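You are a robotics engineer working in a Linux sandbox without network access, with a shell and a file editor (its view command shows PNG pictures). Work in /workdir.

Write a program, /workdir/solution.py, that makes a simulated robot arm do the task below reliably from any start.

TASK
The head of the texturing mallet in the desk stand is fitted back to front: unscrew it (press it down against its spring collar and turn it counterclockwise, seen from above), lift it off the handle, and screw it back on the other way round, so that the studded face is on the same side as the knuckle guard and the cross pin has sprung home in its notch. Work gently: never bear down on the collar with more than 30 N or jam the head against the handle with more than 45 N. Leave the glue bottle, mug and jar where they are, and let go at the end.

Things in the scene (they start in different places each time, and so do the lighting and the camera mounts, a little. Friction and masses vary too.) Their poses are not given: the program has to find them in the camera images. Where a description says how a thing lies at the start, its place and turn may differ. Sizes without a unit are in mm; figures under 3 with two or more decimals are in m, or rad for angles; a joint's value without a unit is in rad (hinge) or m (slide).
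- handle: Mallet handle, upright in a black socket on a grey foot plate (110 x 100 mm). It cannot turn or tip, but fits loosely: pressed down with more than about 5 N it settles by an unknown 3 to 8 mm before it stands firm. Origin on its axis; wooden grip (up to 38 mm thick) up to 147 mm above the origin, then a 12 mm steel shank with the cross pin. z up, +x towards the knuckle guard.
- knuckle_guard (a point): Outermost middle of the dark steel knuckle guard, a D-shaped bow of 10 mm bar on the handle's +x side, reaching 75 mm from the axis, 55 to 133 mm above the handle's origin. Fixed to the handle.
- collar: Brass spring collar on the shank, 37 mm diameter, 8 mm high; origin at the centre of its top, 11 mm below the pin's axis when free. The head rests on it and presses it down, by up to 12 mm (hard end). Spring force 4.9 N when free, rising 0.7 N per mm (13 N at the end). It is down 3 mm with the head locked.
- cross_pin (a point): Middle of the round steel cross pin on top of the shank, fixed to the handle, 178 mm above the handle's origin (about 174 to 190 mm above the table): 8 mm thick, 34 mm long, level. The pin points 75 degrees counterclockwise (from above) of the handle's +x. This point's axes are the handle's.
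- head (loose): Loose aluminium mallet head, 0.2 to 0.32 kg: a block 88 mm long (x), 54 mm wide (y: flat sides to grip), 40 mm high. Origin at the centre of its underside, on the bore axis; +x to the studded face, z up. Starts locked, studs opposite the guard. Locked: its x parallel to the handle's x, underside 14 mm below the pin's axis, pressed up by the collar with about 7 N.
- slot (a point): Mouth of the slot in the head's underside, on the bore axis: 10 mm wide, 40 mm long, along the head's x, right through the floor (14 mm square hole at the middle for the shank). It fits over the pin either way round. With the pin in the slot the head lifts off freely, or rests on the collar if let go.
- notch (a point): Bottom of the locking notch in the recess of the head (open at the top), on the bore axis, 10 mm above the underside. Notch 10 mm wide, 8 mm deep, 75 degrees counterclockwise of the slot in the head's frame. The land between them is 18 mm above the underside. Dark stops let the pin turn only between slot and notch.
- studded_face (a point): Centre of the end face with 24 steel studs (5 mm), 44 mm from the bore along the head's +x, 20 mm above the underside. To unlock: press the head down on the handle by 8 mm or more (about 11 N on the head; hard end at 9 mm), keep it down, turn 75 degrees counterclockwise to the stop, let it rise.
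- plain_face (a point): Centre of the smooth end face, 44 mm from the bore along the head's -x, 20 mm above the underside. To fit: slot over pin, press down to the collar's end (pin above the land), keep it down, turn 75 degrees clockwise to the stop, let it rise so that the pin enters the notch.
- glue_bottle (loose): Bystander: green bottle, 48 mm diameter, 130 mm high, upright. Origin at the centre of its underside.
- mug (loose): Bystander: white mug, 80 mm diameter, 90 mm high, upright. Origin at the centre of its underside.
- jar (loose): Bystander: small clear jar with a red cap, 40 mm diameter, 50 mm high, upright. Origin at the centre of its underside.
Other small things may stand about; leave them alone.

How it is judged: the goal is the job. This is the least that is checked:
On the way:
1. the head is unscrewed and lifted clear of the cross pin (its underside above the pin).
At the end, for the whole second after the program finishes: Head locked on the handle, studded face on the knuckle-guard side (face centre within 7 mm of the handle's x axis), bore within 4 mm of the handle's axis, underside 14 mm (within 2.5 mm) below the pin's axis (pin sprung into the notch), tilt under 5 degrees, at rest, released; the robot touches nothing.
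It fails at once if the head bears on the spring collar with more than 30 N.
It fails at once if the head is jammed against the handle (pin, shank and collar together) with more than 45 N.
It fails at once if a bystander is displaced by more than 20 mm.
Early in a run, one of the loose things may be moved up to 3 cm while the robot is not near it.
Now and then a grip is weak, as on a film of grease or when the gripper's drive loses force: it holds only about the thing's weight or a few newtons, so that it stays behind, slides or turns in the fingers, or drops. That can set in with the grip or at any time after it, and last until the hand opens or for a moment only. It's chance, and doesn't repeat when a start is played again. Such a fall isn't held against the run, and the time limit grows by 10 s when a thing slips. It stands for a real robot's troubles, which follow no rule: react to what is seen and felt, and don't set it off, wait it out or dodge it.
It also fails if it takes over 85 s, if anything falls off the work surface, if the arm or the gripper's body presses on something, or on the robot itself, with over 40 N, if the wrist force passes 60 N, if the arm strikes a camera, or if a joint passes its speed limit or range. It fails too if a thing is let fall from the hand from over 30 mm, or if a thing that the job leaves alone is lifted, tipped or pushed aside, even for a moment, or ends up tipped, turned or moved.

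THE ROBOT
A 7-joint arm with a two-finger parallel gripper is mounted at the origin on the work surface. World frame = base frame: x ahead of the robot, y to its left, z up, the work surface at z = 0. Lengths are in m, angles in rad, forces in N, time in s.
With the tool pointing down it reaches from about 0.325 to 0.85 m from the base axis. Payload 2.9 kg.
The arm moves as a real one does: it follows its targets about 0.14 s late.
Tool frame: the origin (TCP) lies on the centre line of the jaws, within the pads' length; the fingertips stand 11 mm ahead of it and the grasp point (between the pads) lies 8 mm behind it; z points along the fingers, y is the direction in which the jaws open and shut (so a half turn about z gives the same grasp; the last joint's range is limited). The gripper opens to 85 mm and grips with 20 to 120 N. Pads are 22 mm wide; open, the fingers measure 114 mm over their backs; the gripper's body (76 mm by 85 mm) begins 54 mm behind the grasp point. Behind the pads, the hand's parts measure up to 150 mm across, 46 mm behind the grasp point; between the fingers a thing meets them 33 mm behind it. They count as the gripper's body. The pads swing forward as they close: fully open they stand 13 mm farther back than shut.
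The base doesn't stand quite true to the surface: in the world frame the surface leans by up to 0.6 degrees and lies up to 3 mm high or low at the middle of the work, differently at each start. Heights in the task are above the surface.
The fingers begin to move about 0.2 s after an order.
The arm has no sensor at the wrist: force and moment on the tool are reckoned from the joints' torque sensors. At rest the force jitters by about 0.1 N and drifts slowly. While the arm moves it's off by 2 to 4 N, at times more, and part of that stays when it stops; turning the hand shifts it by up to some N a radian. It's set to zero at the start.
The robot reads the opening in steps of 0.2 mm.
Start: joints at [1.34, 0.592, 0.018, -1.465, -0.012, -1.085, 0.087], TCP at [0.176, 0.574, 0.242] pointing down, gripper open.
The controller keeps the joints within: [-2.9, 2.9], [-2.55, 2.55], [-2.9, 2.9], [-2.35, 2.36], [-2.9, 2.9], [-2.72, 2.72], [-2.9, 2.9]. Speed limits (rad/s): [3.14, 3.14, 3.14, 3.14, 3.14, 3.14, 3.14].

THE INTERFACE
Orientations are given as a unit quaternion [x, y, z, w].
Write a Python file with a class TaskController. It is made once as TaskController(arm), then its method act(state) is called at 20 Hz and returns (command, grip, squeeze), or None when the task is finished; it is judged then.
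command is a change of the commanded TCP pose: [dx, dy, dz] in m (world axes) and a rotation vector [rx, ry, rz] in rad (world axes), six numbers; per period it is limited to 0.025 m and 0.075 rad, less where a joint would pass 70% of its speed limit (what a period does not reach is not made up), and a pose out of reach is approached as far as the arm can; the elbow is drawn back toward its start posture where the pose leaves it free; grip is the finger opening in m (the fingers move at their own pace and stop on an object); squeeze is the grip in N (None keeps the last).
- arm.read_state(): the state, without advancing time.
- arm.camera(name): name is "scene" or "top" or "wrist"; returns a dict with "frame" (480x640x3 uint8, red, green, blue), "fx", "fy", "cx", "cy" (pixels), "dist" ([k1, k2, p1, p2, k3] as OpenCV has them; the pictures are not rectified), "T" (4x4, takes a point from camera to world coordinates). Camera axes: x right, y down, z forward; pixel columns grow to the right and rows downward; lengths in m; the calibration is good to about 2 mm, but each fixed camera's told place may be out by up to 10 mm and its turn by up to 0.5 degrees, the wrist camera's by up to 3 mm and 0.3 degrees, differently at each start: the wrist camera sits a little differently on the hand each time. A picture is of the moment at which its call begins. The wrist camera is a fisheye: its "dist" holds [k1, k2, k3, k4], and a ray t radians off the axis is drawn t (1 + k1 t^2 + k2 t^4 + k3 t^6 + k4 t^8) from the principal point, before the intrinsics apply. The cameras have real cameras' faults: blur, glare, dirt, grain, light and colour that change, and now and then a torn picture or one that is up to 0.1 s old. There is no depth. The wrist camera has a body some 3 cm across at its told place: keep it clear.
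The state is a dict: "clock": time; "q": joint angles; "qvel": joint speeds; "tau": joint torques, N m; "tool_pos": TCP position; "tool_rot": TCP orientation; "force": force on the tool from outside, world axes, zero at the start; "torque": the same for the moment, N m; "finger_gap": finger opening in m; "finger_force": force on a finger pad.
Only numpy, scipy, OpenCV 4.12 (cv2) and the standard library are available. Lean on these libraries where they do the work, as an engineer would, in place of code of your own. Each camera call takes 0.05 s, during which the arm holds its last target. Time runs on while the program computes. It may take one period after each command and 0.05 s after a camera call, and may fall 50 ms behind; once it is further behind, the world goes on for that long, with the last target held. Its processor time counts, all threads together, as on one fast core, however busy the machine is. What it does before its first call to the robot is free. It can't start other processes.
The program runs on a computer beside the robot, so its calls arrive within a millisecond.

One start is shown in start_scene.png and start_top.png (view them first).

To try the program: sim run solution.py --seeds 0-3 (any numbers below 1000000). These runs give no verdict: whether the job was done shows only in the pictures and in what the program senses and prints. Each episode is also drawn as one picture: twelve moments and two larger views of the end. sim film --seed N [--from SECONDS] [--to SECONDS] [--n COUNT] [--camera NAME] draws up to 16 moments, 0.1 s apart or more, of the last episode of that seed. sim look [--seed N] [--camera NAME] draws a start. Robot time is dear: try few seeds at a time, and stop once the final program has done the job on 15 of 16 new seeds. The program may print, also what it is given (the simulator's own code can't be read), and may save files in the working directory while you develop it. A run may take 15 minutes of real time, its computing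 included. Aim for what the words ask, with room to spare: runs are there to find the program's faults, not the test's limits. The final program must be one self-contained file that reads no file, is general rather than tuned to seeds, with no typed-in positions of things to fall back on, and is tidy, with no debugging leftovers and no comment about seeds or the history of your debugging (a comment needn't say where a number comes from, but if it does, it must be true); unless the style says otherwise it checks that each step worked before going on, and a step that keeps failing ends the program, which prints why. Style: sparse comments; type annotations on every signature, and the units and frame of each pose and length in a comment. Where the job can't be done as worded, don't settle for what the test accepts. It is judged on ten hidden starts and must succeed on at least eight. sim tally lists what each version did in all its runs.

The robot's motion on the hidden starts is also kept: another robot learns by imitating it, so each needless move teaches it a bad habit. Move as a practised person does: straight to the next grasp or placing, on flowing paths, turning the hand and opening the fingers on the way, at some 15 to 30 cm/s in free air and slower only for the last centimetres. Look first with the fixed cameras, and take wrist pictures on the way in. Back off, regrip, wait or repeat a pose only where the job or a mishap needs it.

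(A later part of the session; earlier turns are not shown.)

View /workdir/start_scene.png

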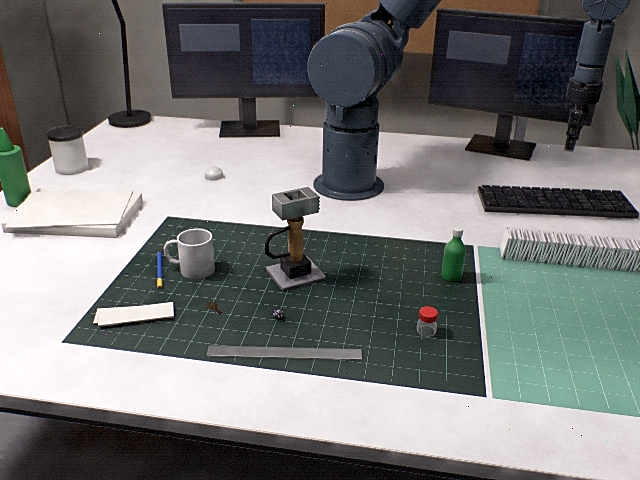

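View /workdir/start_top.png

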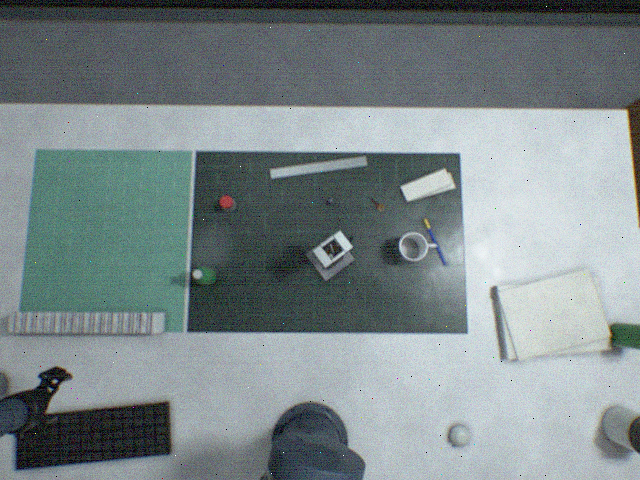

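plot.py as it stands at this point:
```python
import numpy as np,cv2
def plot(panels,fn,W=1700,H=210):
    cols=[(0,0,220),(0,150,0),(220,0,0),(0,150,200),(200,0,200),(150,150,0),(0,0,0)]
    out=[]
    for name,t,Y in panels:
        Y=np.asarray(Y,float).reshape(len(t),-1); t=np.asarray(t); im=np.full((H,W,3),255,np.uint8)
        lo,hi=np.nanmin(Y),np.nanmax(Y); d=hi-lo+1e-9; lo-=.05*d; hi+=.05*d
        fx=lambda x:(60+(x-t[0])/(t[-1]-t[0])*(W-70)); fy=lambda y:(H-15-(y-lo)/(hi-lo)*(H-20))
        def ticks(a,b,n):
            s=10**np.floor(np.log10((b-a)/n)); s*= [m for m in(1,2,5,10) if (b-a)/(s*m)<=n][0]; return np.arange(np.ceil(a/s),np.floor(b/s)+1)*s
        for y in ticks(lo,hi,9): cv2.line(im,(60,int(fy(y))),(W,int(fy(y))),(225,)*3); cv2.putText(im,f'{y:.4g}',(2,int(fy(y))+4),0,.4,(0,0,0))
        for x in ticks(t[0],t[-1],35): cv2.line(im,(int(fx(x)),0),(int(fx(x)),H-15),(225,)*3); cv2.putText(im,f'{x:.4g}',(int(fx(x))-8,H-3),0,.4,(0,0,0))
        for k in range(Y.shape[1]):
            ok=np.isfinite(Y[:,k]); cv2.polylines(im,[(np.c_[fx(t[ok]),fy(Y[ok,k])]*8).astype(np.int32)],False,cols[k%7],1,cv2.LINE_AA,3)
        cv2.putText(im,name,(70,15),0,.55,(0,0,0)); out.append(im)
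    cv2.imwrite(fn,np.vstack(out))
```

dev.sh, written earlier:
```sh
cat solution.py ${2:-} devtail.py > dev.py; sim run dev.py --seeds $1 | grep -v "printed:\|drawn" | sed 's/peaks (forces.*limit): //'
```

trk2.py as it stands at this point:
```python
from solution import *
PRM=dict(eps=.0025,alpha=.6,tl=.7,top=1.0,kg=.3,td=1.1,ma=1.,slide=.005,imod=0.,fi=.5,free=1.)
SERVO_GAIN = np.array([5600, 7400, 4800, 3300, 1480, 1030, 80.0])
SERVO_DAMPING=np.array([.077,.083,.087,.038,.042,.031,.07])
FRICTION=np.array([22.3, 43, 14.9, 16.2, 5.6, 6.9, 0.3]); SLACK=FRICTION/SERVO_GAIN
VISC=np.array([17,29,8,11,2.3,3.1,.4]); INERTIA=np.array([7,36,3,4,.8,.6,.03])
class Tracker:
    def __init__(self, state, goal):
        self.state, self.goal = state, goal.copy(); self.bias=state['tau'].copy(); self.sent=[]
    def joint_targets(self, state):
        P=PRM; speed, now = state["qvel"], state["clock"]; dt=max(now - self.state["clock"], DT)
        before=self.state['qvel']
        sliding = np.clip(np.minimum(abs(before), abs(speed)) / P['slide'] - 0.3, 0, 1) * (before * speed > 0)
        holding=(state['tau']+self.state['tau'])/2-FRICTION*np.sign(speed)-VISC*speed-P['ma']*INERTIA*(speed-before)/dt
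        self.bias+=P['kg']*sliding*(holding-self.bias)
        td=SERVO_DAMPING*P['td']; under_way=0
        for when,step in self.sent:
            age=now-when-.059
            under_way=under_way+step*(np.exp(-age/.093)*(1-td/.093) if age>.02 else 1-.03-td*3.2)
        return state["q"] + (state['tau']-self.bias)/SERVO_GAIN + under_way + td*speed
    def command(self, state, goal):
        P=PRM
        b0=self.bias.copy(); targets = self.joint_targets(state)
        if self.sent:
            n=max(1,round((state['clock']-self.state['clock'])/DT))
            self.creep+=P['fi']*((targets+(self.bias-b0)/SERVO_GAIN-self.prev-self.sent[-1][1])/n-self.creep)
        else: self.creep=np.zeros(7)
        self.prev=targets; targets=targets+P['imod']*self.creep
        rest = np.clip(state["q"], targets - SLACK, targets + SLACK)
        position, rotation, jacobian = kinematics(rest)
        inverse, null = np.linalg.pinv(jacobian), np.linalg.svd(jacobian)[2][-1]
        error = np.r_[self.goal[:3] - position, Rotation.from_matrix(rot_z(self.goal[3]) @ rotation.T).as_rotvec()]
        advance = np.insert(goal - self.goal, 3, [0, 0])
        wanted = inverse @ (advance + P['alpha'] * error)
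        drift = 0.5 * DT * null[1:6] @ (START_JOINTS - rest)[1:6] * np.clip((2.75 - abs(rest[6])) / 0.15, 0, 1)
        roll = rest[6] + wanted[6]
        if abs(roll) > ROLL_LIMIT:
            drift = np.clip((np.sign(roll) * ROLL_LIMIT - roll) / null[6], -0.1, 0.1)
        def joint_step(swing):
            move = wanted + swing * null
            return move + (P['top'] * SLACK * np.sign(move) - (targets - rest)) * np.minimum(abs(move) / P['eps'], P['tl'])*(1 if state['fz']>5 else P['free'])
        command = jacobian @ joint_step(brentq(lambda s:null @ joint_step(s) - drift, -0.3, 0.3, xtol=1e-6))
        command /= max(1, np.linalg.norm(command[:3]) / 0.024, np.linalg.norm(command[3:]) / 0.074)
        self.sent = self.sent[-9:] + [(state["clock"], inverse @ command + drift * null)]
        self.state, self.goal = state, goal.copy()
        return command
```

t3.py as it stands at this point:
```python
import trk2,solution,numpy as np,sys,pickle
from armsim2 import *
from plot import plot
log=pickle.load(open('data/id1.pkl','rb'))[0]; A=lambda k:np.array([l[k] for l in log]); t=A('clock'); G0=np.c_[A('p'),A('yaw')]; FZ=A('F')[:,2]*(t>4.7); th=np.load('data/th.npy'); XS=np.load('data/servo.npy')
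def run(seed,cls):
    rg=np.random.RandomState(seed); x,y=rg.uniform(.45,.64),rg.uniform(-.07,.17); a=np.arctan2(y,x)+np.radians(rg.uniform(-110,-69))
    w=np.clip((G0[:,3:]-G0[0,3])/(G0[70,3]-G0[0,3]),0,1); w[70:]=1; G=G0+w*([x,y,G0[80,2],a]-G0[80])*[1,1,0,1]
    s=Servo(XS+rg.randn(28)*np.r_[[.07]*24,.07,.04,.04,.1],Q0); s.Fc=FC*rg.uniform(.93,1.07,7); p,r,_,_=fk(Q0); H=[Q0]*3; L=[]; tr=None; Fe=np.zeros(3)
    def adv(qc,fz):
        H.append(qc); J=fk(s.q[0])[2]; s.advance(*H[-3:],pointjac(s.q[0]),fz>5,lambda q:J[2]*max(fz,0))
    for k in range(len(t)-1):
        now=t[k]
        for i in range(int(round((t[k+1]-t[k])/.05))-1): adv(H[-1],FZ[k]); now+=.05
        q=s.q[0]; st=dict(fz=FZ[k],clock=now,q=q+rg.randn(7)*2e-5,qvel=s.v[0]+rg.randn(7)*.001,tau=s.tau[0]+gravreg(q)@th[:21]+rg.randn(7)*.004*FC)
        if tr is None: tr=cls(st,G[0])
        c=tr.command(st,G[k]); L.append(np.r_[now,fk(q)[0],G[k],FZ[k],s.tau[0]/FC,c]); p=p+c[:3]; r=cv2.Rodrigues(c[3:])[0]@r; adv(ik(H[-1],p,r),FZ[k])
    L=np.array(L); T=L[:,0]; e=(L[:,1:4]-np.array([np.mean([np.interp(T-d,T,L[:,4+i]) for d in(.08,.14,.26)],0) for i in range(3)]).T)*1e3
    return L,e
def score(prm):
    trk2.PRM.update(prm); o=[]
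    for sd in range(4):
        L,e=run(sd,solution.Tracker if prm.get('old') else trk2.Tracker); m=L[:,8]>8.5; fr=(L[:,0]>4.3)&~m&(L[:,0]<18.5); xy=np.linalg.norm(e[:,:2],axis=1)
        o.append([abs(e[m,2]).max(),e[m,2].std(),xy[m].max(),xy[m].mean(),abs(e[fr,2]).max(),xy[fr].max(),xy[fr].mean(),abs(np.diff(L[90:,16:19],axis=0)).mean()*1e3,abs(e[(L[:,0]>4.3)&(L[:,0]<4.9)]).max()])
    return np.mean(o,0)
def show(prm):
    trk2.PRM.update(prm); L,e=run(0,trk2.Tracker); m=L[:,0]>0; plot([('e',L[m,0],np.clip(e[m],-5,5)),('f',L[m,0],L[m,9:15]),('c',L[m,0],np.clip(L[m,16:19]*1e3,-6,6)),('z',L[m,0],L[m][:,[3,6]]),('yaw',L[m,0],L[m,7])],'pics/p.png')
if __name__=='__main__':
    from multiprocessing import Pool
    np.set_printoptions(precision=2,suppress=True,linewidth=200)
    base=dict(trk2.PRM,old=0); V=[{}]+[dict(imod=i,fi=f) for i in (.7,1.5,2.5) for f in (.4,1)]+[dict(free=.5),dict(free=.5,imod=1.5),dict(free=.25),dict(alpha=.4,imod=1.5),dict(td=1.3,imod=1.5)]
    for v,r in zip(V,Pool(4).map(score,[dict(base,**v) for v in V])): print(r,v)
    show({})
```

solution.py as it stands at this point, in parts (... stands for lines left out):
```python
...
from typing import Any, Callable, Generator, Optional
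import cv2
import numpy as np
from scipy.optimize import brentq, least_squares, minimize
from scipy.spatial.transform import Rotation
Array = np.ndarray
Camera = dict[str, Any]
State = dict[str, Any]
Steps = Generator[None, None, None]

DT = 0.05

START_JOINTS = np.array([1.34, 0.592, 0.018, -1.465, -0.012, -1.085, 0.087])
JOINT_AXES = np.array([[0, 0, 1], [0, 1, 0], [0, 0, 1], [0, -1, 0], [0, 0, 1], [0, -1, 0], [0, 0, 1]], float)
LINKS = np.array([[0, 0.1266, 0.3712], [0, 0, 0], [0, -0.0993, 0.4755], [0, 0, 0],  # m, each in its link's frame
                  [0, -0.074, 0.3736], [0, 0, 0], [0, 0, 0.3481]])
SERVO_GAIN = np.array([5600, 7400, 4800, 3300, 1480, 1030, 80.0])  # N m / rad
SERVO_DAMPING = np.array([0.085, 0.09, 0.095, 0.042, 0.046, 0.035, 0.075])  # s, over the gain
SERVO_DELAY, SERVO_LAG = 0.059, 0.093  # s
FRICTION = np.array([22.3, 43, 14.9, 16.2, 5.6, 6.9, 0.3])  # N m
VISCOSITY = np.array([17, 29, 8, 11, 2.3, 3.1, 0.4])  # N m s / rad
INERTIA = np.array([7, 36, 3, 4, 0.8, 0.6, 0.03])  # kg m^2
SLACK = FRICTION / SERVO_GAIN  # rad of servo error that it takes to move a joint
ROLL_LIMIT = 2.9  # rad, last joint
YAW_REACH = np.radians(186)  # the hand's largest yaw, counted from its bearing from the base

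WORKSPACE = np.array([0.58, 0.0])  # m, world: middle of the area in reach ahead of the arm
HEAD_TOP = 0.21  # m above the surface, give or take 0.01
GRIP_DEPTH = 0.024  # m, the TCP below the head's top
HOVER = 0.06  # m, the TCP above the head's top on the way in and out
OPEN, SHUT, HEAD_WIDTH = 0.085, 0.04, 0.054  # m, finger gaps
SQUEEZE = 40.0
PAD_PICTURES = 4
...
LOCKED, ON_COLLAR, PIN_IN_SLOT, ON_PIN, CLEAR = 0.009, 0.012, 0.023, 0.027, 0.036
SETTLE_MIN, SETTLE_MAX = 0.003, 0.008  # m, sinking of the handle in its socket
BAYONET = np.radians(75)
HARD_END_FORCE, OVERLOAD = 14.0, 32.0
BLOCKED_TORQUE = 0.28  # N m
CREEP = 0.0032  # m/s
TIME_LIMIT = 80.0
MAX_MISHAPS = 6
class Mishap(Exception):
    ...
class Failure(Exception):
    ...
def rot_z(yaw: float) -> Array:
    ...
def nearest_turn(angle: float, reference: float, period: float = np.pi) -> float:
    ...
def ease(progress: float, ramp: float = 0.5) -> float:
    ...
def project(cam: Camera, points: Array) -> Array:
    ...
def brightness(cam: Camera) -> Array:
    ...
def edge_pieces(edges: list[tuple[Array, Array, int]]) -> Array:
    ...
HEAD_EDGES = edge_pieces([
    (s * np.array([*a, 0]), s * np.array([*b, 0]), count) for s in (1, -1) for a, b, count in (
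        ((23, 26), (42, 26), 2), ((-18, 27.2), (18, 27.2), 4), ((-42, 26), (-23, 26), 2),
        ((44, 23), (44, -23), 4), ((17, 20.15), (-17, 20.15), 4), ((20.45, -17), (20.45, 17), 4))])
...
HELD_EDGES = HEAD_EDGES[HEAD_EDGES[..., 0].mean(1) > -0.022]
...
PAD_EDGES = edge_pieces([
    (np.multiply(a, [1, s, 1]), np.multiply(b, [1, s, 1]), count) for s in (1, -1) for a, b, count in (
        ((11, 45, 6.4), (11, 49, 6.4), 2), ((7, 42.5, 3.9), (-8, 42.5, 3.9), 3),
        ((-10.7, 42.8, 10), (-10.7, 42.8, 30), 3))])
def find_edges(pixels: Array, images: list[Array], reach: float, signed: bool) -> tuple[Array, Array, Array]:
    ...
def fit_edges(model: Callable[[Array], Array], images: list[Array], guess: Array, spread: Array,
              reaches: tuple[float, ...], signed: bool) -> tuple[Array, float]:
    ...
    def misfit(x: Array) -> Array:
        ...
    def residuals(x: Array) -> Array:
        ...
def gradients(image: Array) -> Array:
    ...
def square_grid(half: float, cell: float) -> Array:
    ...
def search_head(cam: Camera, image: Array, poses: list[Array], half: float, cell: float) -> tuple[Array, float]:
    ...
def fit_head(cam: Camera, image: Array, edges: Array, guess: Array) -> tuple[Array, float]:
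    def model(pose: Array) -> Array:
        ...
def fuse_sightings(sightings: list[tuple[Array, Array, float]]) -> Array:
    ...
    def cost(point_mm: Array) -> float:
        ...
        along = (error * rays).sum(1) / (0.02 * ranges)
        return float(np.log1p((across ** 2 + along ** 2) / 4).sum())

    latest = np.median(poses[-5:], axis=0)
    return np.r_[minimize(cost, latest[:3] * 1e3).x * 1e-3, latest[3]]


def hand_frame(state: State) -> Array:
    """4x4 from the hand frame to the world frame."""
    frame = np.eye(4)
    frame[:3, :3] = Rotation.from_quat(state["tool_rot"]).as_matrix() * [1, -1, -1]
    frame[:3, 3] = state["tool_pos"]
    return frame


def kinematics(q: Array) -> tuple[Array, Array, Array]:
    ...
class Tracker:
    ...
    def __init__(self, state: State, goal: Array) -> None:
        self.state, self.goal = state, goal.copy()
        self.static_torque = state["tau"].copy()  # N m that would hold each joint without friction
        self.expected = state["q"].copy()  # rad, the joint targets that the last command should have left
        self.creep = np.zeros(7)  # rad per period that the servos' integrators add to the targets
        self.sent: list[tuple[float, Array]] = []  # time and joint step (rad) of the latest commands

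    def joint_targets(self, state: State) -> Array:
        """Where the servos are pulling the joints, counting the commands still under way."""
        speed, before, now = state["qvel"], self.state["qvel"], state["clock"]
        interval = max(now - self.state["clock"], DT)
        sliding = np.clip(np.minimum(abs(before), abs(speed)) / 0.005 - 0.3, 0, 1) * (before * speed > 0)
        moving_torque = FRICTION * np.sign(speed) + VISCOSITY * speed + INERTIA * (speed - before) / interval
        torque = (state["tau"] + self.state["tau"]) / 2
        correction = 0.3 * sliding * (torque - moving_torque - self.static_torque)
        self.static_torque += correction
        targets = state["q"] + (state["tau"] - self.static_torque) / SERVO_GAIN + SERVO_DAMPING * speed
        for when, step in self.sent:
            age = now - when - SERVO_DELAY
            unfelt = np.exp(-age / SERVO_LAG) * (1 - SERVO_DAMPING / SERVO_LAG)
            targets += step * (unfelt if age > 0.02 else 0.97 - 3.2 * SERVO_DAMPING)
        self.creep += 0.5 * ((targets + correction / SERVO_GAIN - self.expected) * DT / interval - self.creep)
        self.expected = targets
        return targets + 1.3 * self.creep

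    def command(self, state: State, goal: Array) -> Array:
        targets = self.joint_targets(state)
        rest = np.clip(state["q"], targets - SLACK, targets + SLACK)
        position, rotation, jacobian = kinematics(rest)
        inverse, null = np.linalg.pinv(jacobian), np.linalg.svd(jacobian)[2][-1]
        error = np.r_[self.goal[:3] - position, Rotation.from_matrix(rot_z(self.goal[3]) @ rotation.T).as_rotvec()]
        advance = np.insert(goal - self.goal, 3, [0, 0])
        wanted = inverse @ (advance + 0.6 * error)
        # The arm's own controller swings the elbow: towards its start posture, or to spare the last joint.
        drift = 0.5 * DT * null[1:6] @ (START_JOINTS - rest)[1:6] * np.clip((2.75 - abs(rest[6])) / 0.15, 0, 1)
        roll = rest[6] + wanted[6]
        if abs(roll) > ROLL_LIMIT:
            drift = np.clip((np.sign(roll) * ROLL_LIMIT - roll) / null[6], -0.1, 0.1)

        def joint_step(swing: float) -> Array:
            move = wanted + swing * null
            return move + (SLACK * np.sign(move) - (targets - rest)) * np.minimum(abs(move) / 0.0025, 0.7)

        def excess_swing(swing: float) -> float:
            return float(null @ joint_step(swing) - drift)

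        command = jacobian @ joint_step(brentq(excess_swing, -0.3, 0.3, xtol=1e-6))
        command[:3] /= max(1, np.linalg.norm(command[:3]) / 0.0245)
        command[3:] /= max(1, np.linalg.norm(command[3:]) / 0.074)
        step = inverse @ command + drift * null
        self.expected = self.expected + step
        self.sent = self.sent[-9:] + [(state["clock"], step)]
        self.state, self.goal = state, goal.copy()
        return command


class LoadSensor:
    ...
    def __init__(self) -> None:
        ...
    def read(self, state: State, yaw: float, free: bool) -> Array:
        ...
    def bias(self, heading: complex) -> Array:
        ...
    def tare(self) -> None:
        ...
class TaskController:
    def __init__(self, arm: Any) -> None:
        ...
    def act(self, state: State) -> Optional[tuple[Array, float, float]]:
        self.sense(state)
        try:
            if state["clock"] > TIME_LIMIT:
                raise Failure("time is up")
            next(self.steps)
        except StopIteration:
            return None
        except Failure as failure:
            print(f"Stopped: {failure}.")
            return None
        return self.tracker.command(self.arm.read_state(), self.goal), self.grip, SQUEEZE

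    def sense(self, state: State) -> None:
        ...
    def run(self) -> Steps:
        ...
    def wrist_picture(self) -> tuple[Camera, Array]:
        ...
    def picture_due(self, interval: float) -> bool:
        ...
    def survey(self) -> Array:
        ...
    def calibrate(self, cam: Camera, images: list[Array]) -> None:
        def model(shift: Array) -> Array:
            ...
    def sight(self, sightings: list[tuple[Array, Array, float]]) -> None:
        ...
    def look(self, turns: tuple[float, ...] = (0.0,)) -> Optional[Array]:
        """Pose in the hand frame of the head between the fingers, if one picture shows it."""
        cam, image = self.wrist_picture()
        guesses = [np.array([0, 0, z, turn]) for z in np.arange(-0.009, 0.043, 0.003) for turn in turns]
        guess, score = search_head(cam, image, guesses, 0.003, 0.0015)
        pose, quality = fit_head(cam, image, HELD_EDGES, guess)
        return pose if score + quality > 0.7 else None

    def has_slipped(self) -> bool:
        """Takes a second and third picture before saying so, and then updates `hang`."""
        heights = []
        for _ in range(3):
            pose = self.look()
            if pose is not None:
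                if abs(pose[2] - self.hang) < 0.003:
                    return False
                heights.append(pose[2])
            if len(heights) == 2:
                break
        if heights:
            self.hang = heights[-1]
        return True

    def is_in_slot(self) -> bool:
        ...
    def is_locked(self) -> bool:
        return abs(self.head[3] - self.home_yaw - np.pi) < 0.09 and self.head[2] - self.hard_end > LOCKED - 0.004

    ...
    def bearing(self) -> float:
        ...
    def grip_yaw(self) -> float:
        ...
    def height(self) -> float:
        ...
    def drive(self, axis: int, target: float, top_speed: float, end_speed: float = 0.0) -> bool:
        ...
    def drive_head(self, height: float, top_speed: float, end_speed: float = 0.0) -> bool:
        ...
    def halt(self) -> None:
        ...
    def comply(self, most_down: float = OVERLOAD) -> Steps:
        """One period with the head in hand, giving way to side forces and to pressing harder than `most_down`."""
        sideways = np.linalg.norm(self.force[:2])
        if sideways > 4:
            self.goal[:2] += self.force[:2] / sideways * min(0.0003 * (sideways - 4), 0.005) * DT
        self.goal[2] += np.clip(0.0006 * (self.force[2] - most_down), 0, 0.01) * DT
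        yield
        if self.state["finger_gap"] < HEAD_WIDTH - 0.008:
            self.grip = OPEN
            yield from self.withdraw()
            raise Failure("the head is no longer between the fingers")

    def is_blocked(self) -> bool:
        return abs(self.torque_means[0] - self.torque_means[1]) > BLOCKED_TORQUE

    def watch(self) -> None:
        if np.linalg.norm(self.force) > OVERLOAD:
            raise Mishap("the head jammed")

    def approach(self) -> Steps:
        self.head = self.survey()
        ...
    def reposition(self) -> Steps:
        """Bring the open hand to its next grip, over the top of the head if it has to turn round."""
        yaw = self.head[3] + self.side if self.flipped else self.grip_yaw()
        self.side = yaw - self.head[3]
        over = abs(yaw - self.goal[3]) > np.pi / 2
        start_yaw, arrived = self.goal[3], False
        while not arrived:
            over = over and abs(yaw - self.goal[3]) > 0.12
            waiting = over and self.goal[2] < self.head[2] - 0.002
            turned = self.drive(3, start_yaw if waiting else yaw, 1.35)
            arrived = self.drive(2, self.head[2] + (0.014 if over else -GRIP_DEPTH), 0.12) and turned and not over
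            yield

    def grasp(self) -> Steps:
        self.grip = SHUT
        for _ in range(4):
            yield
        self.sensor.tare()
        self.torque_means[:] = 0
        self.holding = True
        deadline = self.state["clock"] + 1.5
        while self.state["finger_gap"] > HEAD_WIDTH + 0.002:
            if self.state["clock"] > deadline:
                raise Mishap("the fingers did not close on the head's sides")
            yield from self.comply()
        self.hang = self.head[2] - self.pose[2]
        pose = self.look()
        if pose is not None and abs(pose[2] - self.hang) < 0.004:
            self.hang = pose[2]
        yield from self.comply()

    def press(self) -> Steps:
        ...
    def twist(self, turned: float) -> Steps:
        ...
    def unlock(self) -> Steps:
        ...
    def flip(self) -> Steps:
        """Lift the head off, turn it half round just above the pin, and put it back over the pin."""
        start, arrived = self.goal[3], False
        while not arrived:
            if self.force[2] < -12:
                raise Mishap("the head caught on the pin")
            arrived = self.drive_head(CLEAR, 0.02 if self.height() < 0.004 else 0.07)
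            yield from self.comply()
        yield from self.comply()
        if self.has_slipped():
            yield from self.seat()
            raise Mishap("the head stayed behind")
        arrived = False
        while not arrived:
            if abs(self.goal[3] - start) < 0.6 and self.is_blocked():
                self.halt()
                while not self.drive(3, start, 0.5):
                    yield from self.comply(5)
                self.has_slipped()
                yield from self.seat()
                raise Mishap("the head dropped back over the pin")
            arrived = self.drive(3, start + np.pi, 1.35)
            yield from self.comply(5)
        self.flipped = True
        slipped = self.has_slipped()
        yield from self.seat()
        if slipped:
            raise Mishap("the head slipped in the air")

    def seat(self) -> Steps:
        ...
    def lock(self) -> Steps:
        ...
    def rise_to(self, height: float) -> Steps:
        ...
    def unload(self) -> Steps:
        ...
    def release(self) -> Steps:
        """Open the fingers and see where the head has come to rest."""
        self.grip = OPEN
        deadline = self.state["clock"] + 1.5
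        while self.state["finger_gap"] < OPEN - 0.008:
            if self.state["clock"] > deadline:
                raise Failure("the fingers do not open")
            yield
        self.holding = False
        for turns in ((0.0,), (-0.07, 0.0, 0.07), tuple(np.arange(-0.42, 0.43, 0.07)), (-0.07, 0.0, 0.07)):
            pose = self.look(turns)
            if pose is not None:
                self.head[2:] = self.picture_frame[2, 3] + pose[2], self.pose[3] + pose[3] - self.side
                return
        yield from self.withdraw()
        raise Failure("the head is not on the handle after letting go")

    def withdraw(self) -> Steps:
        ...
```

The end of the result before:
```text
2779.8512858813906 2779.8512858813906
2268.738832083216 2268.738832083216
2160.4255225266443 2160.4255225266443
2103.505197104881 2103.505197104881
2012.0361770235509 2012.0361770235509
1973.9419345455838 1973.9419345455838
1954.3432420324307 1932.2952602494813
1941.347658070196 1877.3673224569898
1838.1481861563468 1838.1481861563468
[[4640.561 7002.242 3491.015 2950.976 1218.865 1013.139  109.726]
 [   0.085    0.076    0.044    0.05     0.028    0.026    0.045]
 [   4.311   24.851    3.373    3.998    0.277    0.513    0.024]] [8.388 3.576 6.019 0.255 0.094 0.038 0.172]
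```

```bash
cd /workdir; cp solution.py sol_unstable.py; python3 - <<'E'
s=open('trk2.py').read()
s=s.replace("[5600, 7400, 4800, 3300, 1480, 1030, 80.0]","[4800, 7100, 3600, 3000, 1250, 1020, 100.0]").replace("[.077,.083,.087,.038,.042,.031,.07]","[.083,.078,.045,.048,.03,.027,.05]").replace("[7,36,3,4,.8,.6,.03]","[8,30,5,5.5,.5,.8,.03]").replace("-.059","-.062")
s=s.replace("td=1.1,","td=1.,kz=1.,af=.6,")
a=s.index("        b0=self.bias.copy()"); b=s.index("        rest = np.clip")
s=s[:a]+"""        targets = self.joint_targets(state); free=state['fz']<5
        if self.sent: e=self.prev+self.sent[-1][1]; targets=e+(P['kz'] if free else P['kc'])*(targets-e)
        self.prev=targets
"""+s[b:]
s=s.replace("P['alpha'] * error","P['af' if free else 'alpha'] * error").replace("kz=1.,","kz=1.,kc=1.,")
open('trk2.py','w').write(s)
s=open('t3.py').read()
s=s.replace("XS=np.load('data/servo.npy')","XS=np.load('data/servo2.npy')").replace("import trk2,solution,","import trk2,sol_unstable as solution,")
s=s.replace("s=Servo(XS+rg.randn(28)*np.r_[[.07]*24,.07,.04,.04,.1],Q0)","s=Servo(XS+rg.randn(28)*np.r_[[.08]*24,.07,.04,.02,.1]+(seed%2)*np.r_[[0]*24,-.15,.08,.2,0],Q0)")
s=s.replace("abs(np.diff(L[90:,16:19],axis=0)).mean()*1e3,","abs(np.diff(L[90:,16:19],axis=0)).mean()*1e3,np.linalg.norm(np.diff(e,axis=0),axis=1)[fr[1:]].mean(),").replace("range(4):\n        L,e","range(6):\n        L,e")
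a=s.index("V=[{}]"); b=s.index("\n",a)
s=s[:a]+"V=[{'old':1},{}]+[dict(kz=k,af=a) for k in (.15,.3,.55) for a in (.3,.6)]+[dict(af=.3),dict(free=.5),dict(free=0),dict(free=0,kz=.2,af=.2),dict(free=.5,kz=.4),dict(kg=.1),dict(kg=.1,kz=.5),dict(td=1.3),dict(td=1.3,kz=.5),dict(kz=.5,kc=.5),dict(kz=.5,top=.8),dict(kz=.5,ma=1.5)]"+s[b:]
open('t3.py','w').write(s)
E
echo "zmax zstd xymax xymean | zmax xymax xymean | rough wobble grasp"; OMP_NUM_THREADS=1 OPENBLAS_NUM_THREADS=1 python3 t3.py
```

```text
zmax zstd xymax xymean | zmax xymax xymean | rough wobble grasp
[1.52 0.36 2.09 0.33 1.98 3.42 0.7  0.37 0.45 1.53] {'old': 1}
[1.58 0.35 1.38 0.28 2.62 1.96 0.5  0.22 0.28 2.51] {}
[1.58 0.35 1.38 0.28 4.77 3.06 0.82 0.19 0.37 4.76] {'kz': 0.15, 'af': 0.3}
[1.58 0.35 1.38 0.28 4.58 2.7  0.73 0.22 0.37 4.58] {'kz': 0.15, 'af': 0.6}
[1.58 0.35 1.38 0.28 4.55 2.74 0.71 0.19 0.36 4.53] {'kz': 0.3, 'af': 0.3}
[1.58 0.35 1.38 0.28 4.14 2.38 0.59 0.21 0.33 4.14] {'kz': 0.3, 'af': 0.6}
[1.58 0.35 1.38 0.28 3.97 2.56 0.61 0.19 0.32 3.95] {'kz': 0.55, 'af': 0.3}
[1.58 0.35 1.38 0.28 3.36 2.15 0.53 0.2  0.3  3.36] {'kz': 0.55, 'af': 0.6}
[1.58 0.35 1.38 0.28 3.45 2.42 0.57 0.19 0.3  3.41] {'af': 0.3}
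[1.58 0.35 1.38 0.28 2.64 2.36 0.49 0.19 0.3  2.55] {'free': 0.5}
[1.58 0.35 1.38 0.28 3.07 3.48 0.57 0.18 0.39 2.71] {'free': 0}
[1.58 0.35 1.38 0.28 4.2  4.29 0.91 0.15 0.4  4.04] {'free': 0, 'kz': 0.2, 'af': 0.2}
[1.58 0.35 1.38 0.28 3.81 2.53 0.56 0.17 0.34 3.8 ] {'free': 0.5, 'kz': 0.4}
[1.6  0.4  1.53 0.41 2.67 2.24 0.64 0.22 0.28 2.42] {'kg': 0.1}
[1.6  0.4  1.53 0.4  3.48 2.28 0.67 0.2  0.3  3.4 ] {'kg': 0.1, 'kz': 0.5}
[1.4  0.34 1.37 0.29 2.64 1.87 0.51 0.26 0.33 2.48] {'td': 1.3}
[1.4  0.34 1.37 0.29 3.68 2.06 0.53 0.23 0.33 3.68] {'td': 1.3, 'kz': 0.5}
[1.64 0.36 1.42 0.29 3.48 2.17 0.54 0.19 0.31 3.48] {'kz': 0.5, 'kc': 0.5}
[2.03 0.52 1.17 0.42 3.56 2.55 0.69 0.18 0.31 3.38] {'kz': 0.5, 'top': 0.8}
[1.63 0.35 1.39 0.28 3.18 2.12 0.53 0.21 0.29 3.11] {'kz': 0.5, 'ma': 1.5}
```

```bash
cd /workdir; cat > t4.py <<'E'
import t3,trk2,numpy as np
from plot import plot
from solution import ease
t=t3.t; G00=t3.G0.copy(); P=[]
def prof(name,f):
    G=G00.copy(); m=(t>2.9)&(t<6); G[m,2]=[.27-f(x-2.9) for x in t[m]]; t3.G0=G; t3.FZ=t3.FZ*(t>6); Y=[]
    for sd in range(4):
        L,e=t3.run(sd,trk2.Tracker); k=(L[:,0]>3.8)&(L[:,0]<5.9); Y.append(L[k,3]*1e3)
    P.append((name,L[k,0],np.clip(np.c_[np.array(Y).T,L[k,6]*1e3],178,196)))
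prof('now',lambda x:.084*ease(x/1.4,.4))
prof('cubic out 1.7',lambda x:.084*(1-(1-min(x/1.7,1))**3*(1+3*min(x/1.7,1))))
prof('quartic 1.9',lambda x:.084*(1-(1-min(x/1.9,1))**4*(1+4*min(x/1.9,1))))
prof('flow 8mm/s',lambda x:.070*ease(x/1.4,.4)+.008*x)
prof('cubic+flow',lambda x:.074*(1-(1-min(x/1.6,1))**3*(1+3*min(x/1.6,1)))+.005*x)
plot(P,'pics/p.png',W=1100,H=260)
E
OMP_NUM_THREADS=1 python3 t4.py
```

View /workdir/pics/p.png

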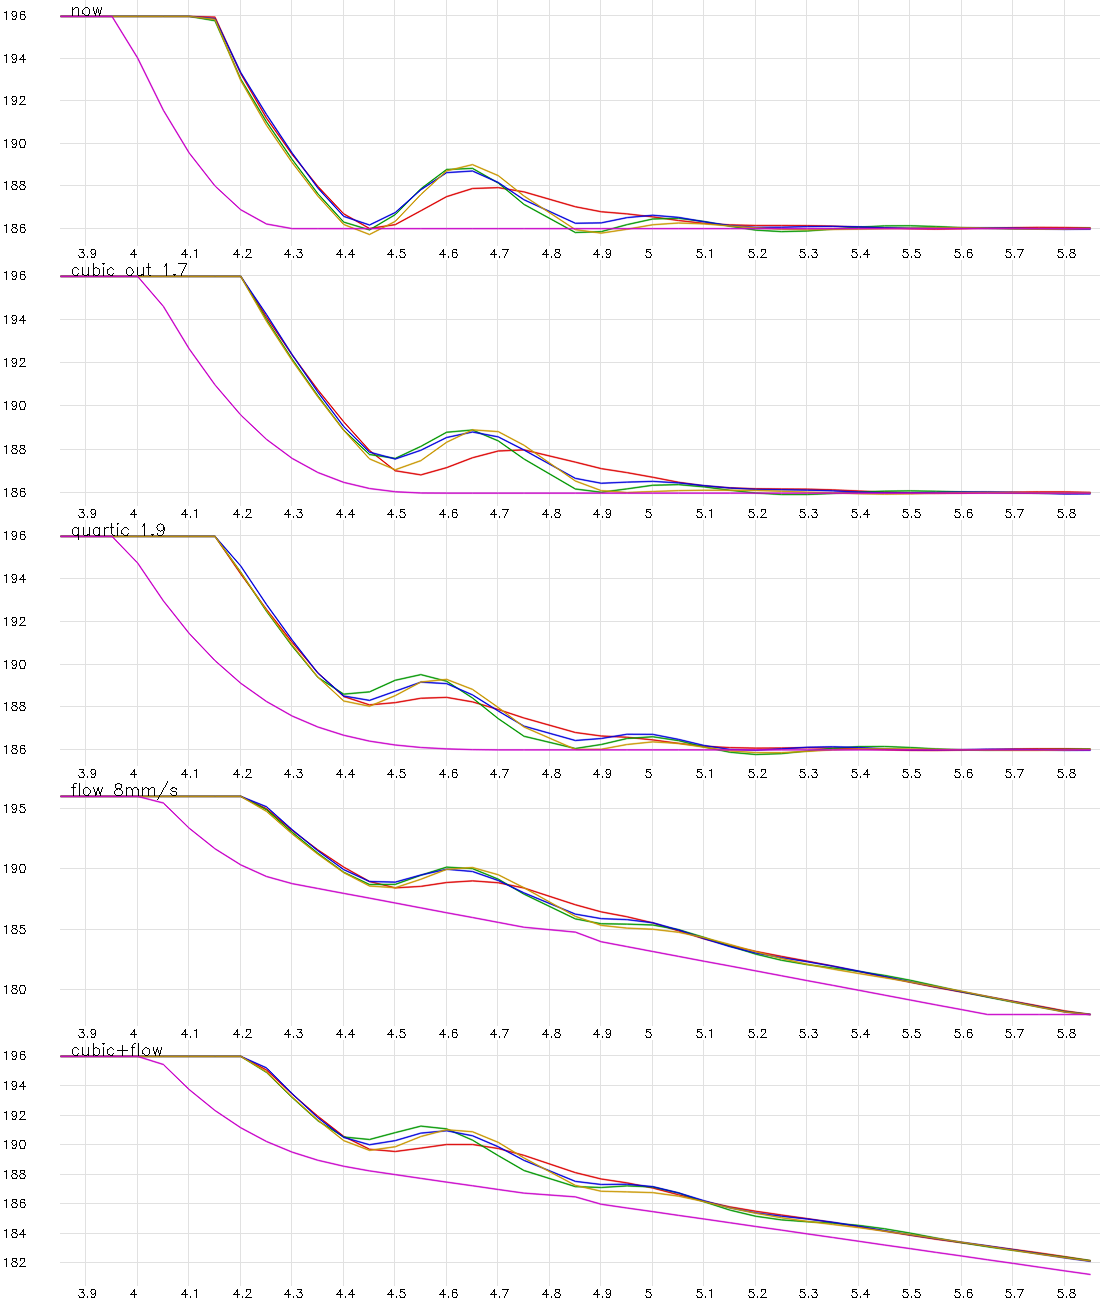

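```bash
cd /workdir; python3 - <<'E'
s=open('trk2.py').read()
s=s.replace("kz=1.,","kz=1.,dec=.18,fth=5,vth=.3,")
s=s.replace("self.sent=[]\n","self.sent=[]; self.extra=np.zeros(7)\n")
a=s.index("        command = jacobian @"); b=s.index("        self.state, self.goal = state, goal.copy()\n        return")
s=s[:a]+"""        rel=self.extra*P['dec']*(abs(state['fz'])<P['fth'])*(abs(wanted).max()<P['vth']*DT)
        sw=brentq(lambda s:null @ (joint_step(s)-rel) - drift, -0.3, 0.3, xtol=1e-6); js=joint_step(sw)
        self.extra=np.clip(self.extra+js-wanted-sw*null-rel,-2.2*SLACK,2.2*SLACK)
        command = jacobian @ (js-rel)
        command[:3] /= max(1, np.linalg.norm(command[:3]) / 0.0245); command[3:] /= max(1, np.linalg.norm(command[3:]) / 0.074)
        self.sent = self.sent[-9:] + [(state["clock"], inverse @ command + drift * null+rel)]
"""+s[b:]
open('trk2.py','w').write(s)
s=open('t3.py').read()
a=s.index("V=[{'old'"); b=s.index("\n",a)
s=s[:a]+"V=[dict(dec=d) for d in (0,.08,.13,.18,.25)]+[dict(fth=3),dict(fth=8),dict(vth=.15),dict(vth=.6),dict(af=.4),dict(af=.4,kz=.6),dict(top=1.1),dict(eps=.0015),dict(tl=1),dict(td=1.15),dict(eps=.004)]"+s[b:]
open('t3.py','w').write(s)
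E
echo "zmax zstd xymax xymean | zmax xymax xymean | rough wobble grasp"; OMP_NUM_THREADS=1 OPENBLAS_NUM_THREADS=1 python3 t3.py
```

View /workdir/pics/p.png

```text
zmax zstd xymax xymean | zmax xymax xymean | rough wobble grasp
[1.58 0.35 1.38 0.28 2.62 1.95 0.5  0.22 0.28 2.51] {'dec': 0}
[1.58 0.35 1.38 0.28 2.41 1.81 0.48 0.22 0.26 2.1 ] {'dec': 0.08}
[1.58 0.35 1.38 0.28 2.3  1.76 0.46 0.22 0.25 1.63] {'dec': 0.13}
[1.58 0.35 1.38 0.28 2.3  1.74 0.45 0.22 0.25 1.31] {'dec': 0.18}
[1.58 0.35 1.38 0.28 2.33 1.74 0.44 0.22 0.25 1.23] {'dec': 0.25}
[1.58 0.35 1.38 0.28 2.3  1.76 0.46 0.22 0.26 1.31] {'fth': 3}
[1.58 0.35 1.38 0.28 2.56 1.7  0.45 0.22 0.25 1.31] {'fth': 8}
[1.58 0.35 1.38 0.28 2.3  1.85 0.47 0.22 0.26 1.65] {'vth': 0.15}
[1.58 0.35 1.38 0.28 2.3  1.88 0.46 0.22 0.25 1.26] {'vth': 0.6}
[1.58 0.35 1.38 0.28 2.3  1.95 0.48 0.19 0.26 1.45] {'af': 0.4}
[1.58 0.35 1.38 0.28 2.34 2.08 0.49 0.19 0.27 1.73] {'af': 0.4, 'kz': 0.6}
[1.44 0.37 1.49 0.32 2.73 1.73 0.53 0.25 0.26 1.79] {'top': 1.1}
[1.44 0.34 1.39 0.27 2.07 1.58 0.45 0.26 0.24 1.24] {'eps': 0.0015}
[1.49 0.34 1.28 0.28 2.26 1.6  0.46 0.24 0.24 1.27] {'tl': 1}
[1.48 0.34 1.38 0.29 2.05 1.66 0.45 0.23 0.26 1.43] {'td': 1.15}
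[1.74 0.36 1.38 0.29 2.53 1.92 0.47 0.19 0.27 1.45] {'eps': 0.004}
```

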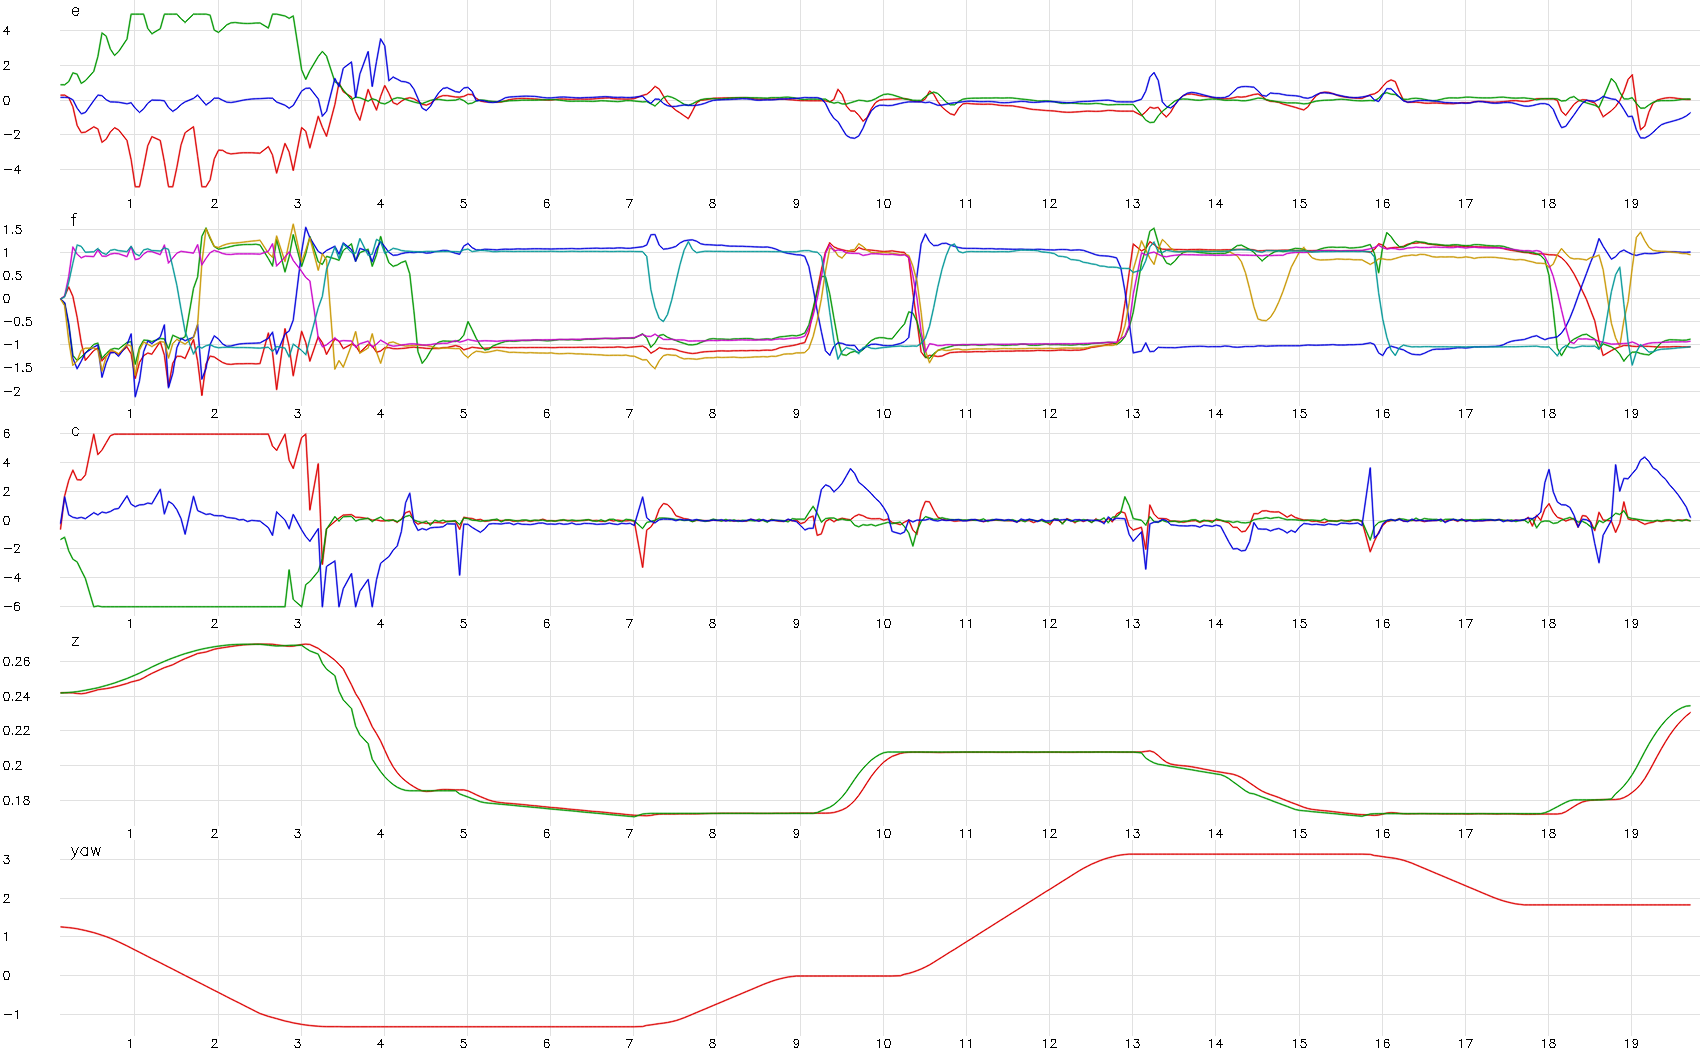

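```bash
cd /workdir; python3 - <<'E'
import pickle,glob,numpy as np
np.set_printoptions(precision=1,suppress=True,linewidth=200)
for n,f in (('0.567',lambda l:l['F'][2]>19),('0.564',lambda l:9.3<l['clock']<10.6)):
    log=pickle.load(open(glob.glob(f'data/r_{n}*')[0],'rb'))[0]
    for i,l in enumerate(log):
        if any(f(x) for x in log[max(0,i-2):i+3]): print(n,round(l['clock'],2),l['tag'],l['F'],round(l['Tz'],2),(l['tool_pos']-l['p'])*1e3,round(l['h']*1e3,1),round(l['finger_force']),round(l['finger_gap']*1e3,1),round(np.degrees(l['myaw']),1))
s=open('solution.py').read()
def rep(a,b,n=1):
    global s
    assert s.count(a)==n,a; s=s.replace(a,b)
rep("[5600, 7400, 4800, 3300, 1480, 1030, 80.0]","[4800, 7100, 3600, 3000, 1250, 1020, 100.0]")
rep("[0.085, 0.09, 0.095, 0.042, 0.046, 0.035, 0.075]","[0.083, 0.078, 0.045, 0.048, 0.03, 0.027, 0.05]")
rep("[7, 36, 3, 4, 0.8, 0.6, 0.03]","[8, 30, 5, 5.5, 0.5, 0.8, 0.03]"); rep("= 0.059, 0.093","= 0.062, 0.093")
a=s.index("        self.expected = state"); b=s.index("        self.sent: list")
s=s[:a]+"        self.lead = np.zeros(7)  # rad that the targets have been stepped ahead to overcome friction\n"+s[b:]
rep('''        correction = 0.3 * sliding * (torque - moving_torque - self.static_torque)
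        self.static_torque += correction
''','''        self.static_torque += 0.3 * sliding * (torque - moving_torque - self.static_torque)
''')
a=s.index("        self.creep += 0.5"); b=s.index("\n    def command(self")
s=s[:a]+"        return targets\n"+s[b:]
rep("def command(self, state: State, goal: Array)","def command(self, state: State, goal: Array, touching: bool)")
rep("advance + 0.6 * error)\n","""advance + (0.6 if touching else 0.45) * error)
        # When moving slowly in free air, the servos' integrators take over from the lead.
        handover = 0.19 * self.lead * (not touching and abs(wanted).max() < 0.3 * DT)
""")
a=s.index("        def joint_step("); b=s.index("        self.state, self.goal = state, goal.copy()\n        return command")
s=s[:a]+'''        def extra_lead(swing: float) -> Array:
            move = wanted + swing * null
            return (SLACK * np.sign(move) - (targets - rest)) * np.minimum(abs(move) / 0.002, 0.75) - handover

        def excess_swing(swing: float) -> float:
            return float(swing + null @ extra_lead(swing) - drift)

        lead = extra_lead(brentq(excess_swing, -0.3, 0.3, xtol=1e-6))
        self.lead = np.clip(self.lead + lead, -2.2 * SLACK, 2.2 * SLACK)
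        command = jacobian @ (wanted + lead)
        command[:3] /= max(1, np.linalg.norm(command[:3]) / 0.0245)
        command[3:] /= max(1, np.linalg.norm(command[3:]) / 0.074)
        self.sent = self.sent[-9:] + [(state["clock"], inverse @ command + drift * null + handover)]
'''+s[b:]
rep("        return self.tracker.command(self.arm.read_state(), self.goal), self.grip, SQUEEZE","        touching = self.holding and np.linalg.norm(self.force) > 4.5\n        return self.tracker.command(self.arm.read_state(), self.goal, touching), self.grip, SQUEEZE")
# two-sided height
rep('''def hand_frame(''','''def nearest_height(pose: Array, expected: float) -> float:
    """The height (m, hand frame) nearest to `expected` that a picture of the head between the fingers allows.

    Shadows shift the fitted pose along the line of sight, so the height that puts the head
    in the middle of the hand is as likely as the fitted one.
    """
    return float(np.clip(expected, *sorted((pose[2], pose[2] - 1.3 * pose[0]))))


def hand_frame(''')
rep('''                if abs(pose[2] - self.hang) < 0.003:
                    return False
                heights.append(pose[2])
''','''                heights.append(nearest_height(pose, self.hang))
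                if abs(heights[-1] - self.hang) < 0.0035:
                    return False
''')
rep('''        pose = self.look()
        if pose is not None and abs(pose[2] - self.hang) < 0.004:
            self.hang = pose[2]
        yield from self.comply()
''','''        self.update_hang()
        yield from self.comply()
''')
rep('''        pose = self.look()
        if pose is not None:
            self.hang = pose[2]
''','''        self.update_hang()
''')
rep('''    def has_slipped(''','''    def update_hang(self) -> None:
        pose = self.look()
        if pose is not None:
            self.hang = nearest_height(pose, self.hang)

    def has_slipped(''')
rep("self.head[2:] = self.picture_frame[2, 3] + pose[2], self.pose[3] + pose[3] - self.side","""self.head[2] = self.picture_frame[2, 3] + nearest_height(pose, self.hang)
                self.head[3] = self.pose[3] + pose[3] - self.side""")
rep("self.head[2] - self.hard_end > LOCKED - 0.004","self.head[2] - self.hard_end > LOCKED / 2")
rep('''            raise Mishap("the head jammed")
''','''            raise Mishap("the head jammed")
        if self.is_weak():
            raise Mishap("the grip went weak")
''')
rep("    def is_blocked(self)",'''    def is_weak(self) -> bool:
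        return self.state["finger_force"] < SQUEEZE / 2

    def is_blocked(self)''')
rep('''        self.goal[2] += np.clip(0.0006 * (self.force[2] - most_down), 0, 0.01) * DT
''','''        self.goal[2] += np.clip(0.0006 * (self.force[2] - np.clip(self.force[2], -7, most_down)), -0.01, 0.01) * DT
''')
rep('"""One period with the head in hand, giving way to side forces and to pressing harder than `most_down`."""','"""One period with the head in hand, giving way to side forces, pulls, and pressing beyond `most_down` N."""')
rep('''        deadline = self.state["clock"] + 1.5
        while self.state["finger_gap"] > HEAD_WIDTH + 0.002:
            if self.state["clock"] > deadline:
                raise Mishap("the fingers did not close on the head's sides")
''','''        deadline = self.state["clock"] + 0.8
        while self.state["finger_gap"] > HEAD_WIDTH + 0.002 or self.is_weak():
            if self.state["clock"] > deadline:
                raise Mishap("the fingers did not grip the head's sides")
''')
rep('''        while not arrived:
            if self.force[2] < -12:''','''        while not arrived and not self.is_weak():
            if self.force[2] < -12:''')
rep("        if self.has_slipped():\n            yield from self.seat()","        if self.has_slipped() or not arrived:\n            yield from self.seat()")
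open('solution.py','w').write(s)
E
rm data/r_*; bash dev.sh 21-24
```

```text
0.567 22.7 lock/press [1.5 0.7 9.6] -0.08 [ 0.5 -0.2  1.6] 1.2 51 53.2 13.4
0.567 22.75 lock/press [ 2.3 -0.1 10.2] -0.02 [ 0.4 -0.2  0.6] 1.1 51 53.2 13.4
0.567 22.8 lock/press [-0.4  1.6 29.3] -0.03 [-0.1 -0.  -0.5] 0.8 53 53.4 13.4
0.567 22.85 lock/press [ 0.2  1.7 11.2] -0.07 [ 0.3 -0.  -0.3] 0.5 51 53.4 13.4
0.567 22.95 lock/twist [ 0.5  1.3 10.3] -0.06 [ 0.3 -0.  -0.2] 0.5 51 53.2 13.4
0.564 9.25 unlock/twist [ 3.9 -1.7 10.3] -0.01 [-0.1 -0.1 -0.1] 0.6 50 53.4 -80.0
0.564 9.3 unlock/twist [ 4.  -1.2 11.1] 0.02 [-0.1 -0.  -0.1] 0.6 50 53.4 -77.9
0.564 9.35 unlock/twist [ 3.1 -1.  10.9] 0.05 [-0.   0.1 -0.2] 0.6 50 53.4 -75.6
0.564 9.4 unlock/twist [ 3.9 -1.  10.5] 0.02 [ 0.1  0.2 -0.1] 0.6 50 53.4 -73.1
0.564 9.45 unlock/twist [ 4.5 -1.3 10.2] -0.07 [ 0.1  0.2 -0.1] 0.6 50 53.4 -70.6
0.564 9.5 unlock/twist [ 3.9 -0.   9.6] 0.0 [0.2 0.2 0. ] 0.6 50 53.4 -68.1
0.564 9.55 unlock/twist [ 4.9  0.7 10.2] 0.04 [0.2 0.1 0.1] 0.6 50 53.4 -65.6
0.564 9.6 unlock/twist [ 3.7 -0.1 10.3] -0.02 [0.3 0.1 0.1] 0.6 50 53.4 -63.0
0.564 9.65 unlock/twist [ 3.6  0.3 10.1] 0.05 [0.4 0.  0.1] 0.6 50 53.4 -60.4
0.564 9.7 unlock/twist [4.4 0.6 9.6] 0.04 [0.5 0.1 0.2] 0.6 50 53.4 -57.8
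0.564 9.75 unlock/twist [ 5.5  1.2 10.5] 0.03 [0.5 0.1 0.2] 0.6 50 53.4 -55.2
0.564 9.8 unlock/twist [ 5.2  1.5 10.2] 0.06 [0.5 0.2 0.2] 0.6 50 53.4 -52.6
0.564 9.85 unlock/twist [ 5.9  2.1 10.1] 0.03 [0.5 0.3 0.2] 0.6 50 53.4 -50.1
0.564 9.9 unlock/twist [ 5.8  1.4 10.3] -0.05 [0.5 0.4 0.2] 0.6 50 53.4 -47.5
0.564 9.95 unlock/twist [6.9 4.2 4.8] -0.01 [0.1 0.5 0.2] 0.4 49 53.4 -44.9
0.564 10.0 unlock/twist [7.7 3.4 2. ] -0.04 [-0.1  0.6 -0. ] 0.3 30 53.6 -42.4
0.564 10.05 unlock/twist [7.4 4.8 0.9] -0.08 [-0.5  0.8 -0.2] 0.1 17 53.8 -40.0
0.564 10.1 unlock/twist [7.2 5.7 0.2] -0.05 [-0.6  0.8 -0.2] 0.1 16 53.8 -37.7
0.564 10.15 unlock/twist [ 6.6  6.1 -0.2] -0.07 [-0.5  0.7 -0.1] 0.1 16 53.8 -35.8
0.564 10.2 unlock/twist [6.3 7.5 0.2] -0.02 [-0.5  0.5 -0.1] 0.1 16 53.8 -34.1
0.564 10.25 unlock/twist [ 6.6  6.8 -0.8] -0.08 [-0.4  0.4 -0.1] 0.1 16 53.8 -32.8
0.564 10.3 release [ 5.4  6.4 -1. ] -0.1 [-0.3  0.3  0. ] 0.1 16 53.8 -31.8
0.564 10.35 release [ 6.   6.1 -0.7] -0.11 [-0.3  0.3  0. ] 0.1 16 53.8 -31.3
0.564 10.4 release [ 6.   6.7 -0.6] -0.08 [-0.3  0.3  0. ] 0.1 16 53.8 -31.3
0.564 10.45 release [ 6.   8.7 -0.4] -0.05 [-0.3  0.3  0. ] 0.1 16 53.8 -31.4
0.564 10.5 release [ 7.4 12.1 -1.1] 0.02 [-0.2  0.1  0.1] 0.1 16 53.8 -31.5
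0.564 10.55 release [ 2.6  2.9 -4.4] 0.02 [-1.7 -2.   0. ] 0.1 2 59.5 -31.6
0.564 10.6 release [-0.4 -1.9  0.5] 0.11 [-2.3 -5.2  0. ] 0.1 0 66.8 -31.5
0.564 10.65 release [-0.8 -2.3  0.9] 0.11 [-1.9 -6.2  0.3] 0.1 0 73.7 -31.6
seed 21: ran (21.45 s)
  {'wrist_N': 16.76, 'joint_speed': 0.41}
    The head is locked, the other way round.
    0.612_0.012 home -91 side 0 Fz 18.0/-4.4 Fxy 4.1 Tz 0.20 mount [-0.1 -1.  -0.2] top 0.73 minfit 0.58 end yaw 179.2 h 9.4
seed 22: ran (27.1 s)
  {'wrist_N': 17.99, 'joint_speed': 0.4}
    The head is locked, the other way round.
    0.521_-0.054 home -46 side -180 Fz 18.2/-3.9 Fxy 3.7 Tz 0.18 mount [ 2.  -0.7  1.2] top 0.69 minfit 0.43 end yaw 180.1 h 9.3
seed 23: ran (21.35 s)
  {'wrist_N': 16.61, 'joint_speed': 0.41}
    The head is locked, the other way round.
    0.564_0.020 home -93 side 0 Fz 16.6/-4.9 Fxy 3.5 Tz 0.18 mount [ 1.3 -0.8 -2.3] top 0.73 minfit 0.43 end yaw 179.5 h 9.2
seed 24: ran (26.2 s)
  {'wrist_N': 15.36, 'joint_speed': 0.4}
    The head is locked, the other way round.
    0.567_-0.105 home -51 side -180 Fz 15.8/-3.8 Fxy 3.3 Tz 0.18 mount [-1.6 -3.5  1.1] top 0.68 minfit 0.55 end yaw 180.4 h 8.6
4 run
```

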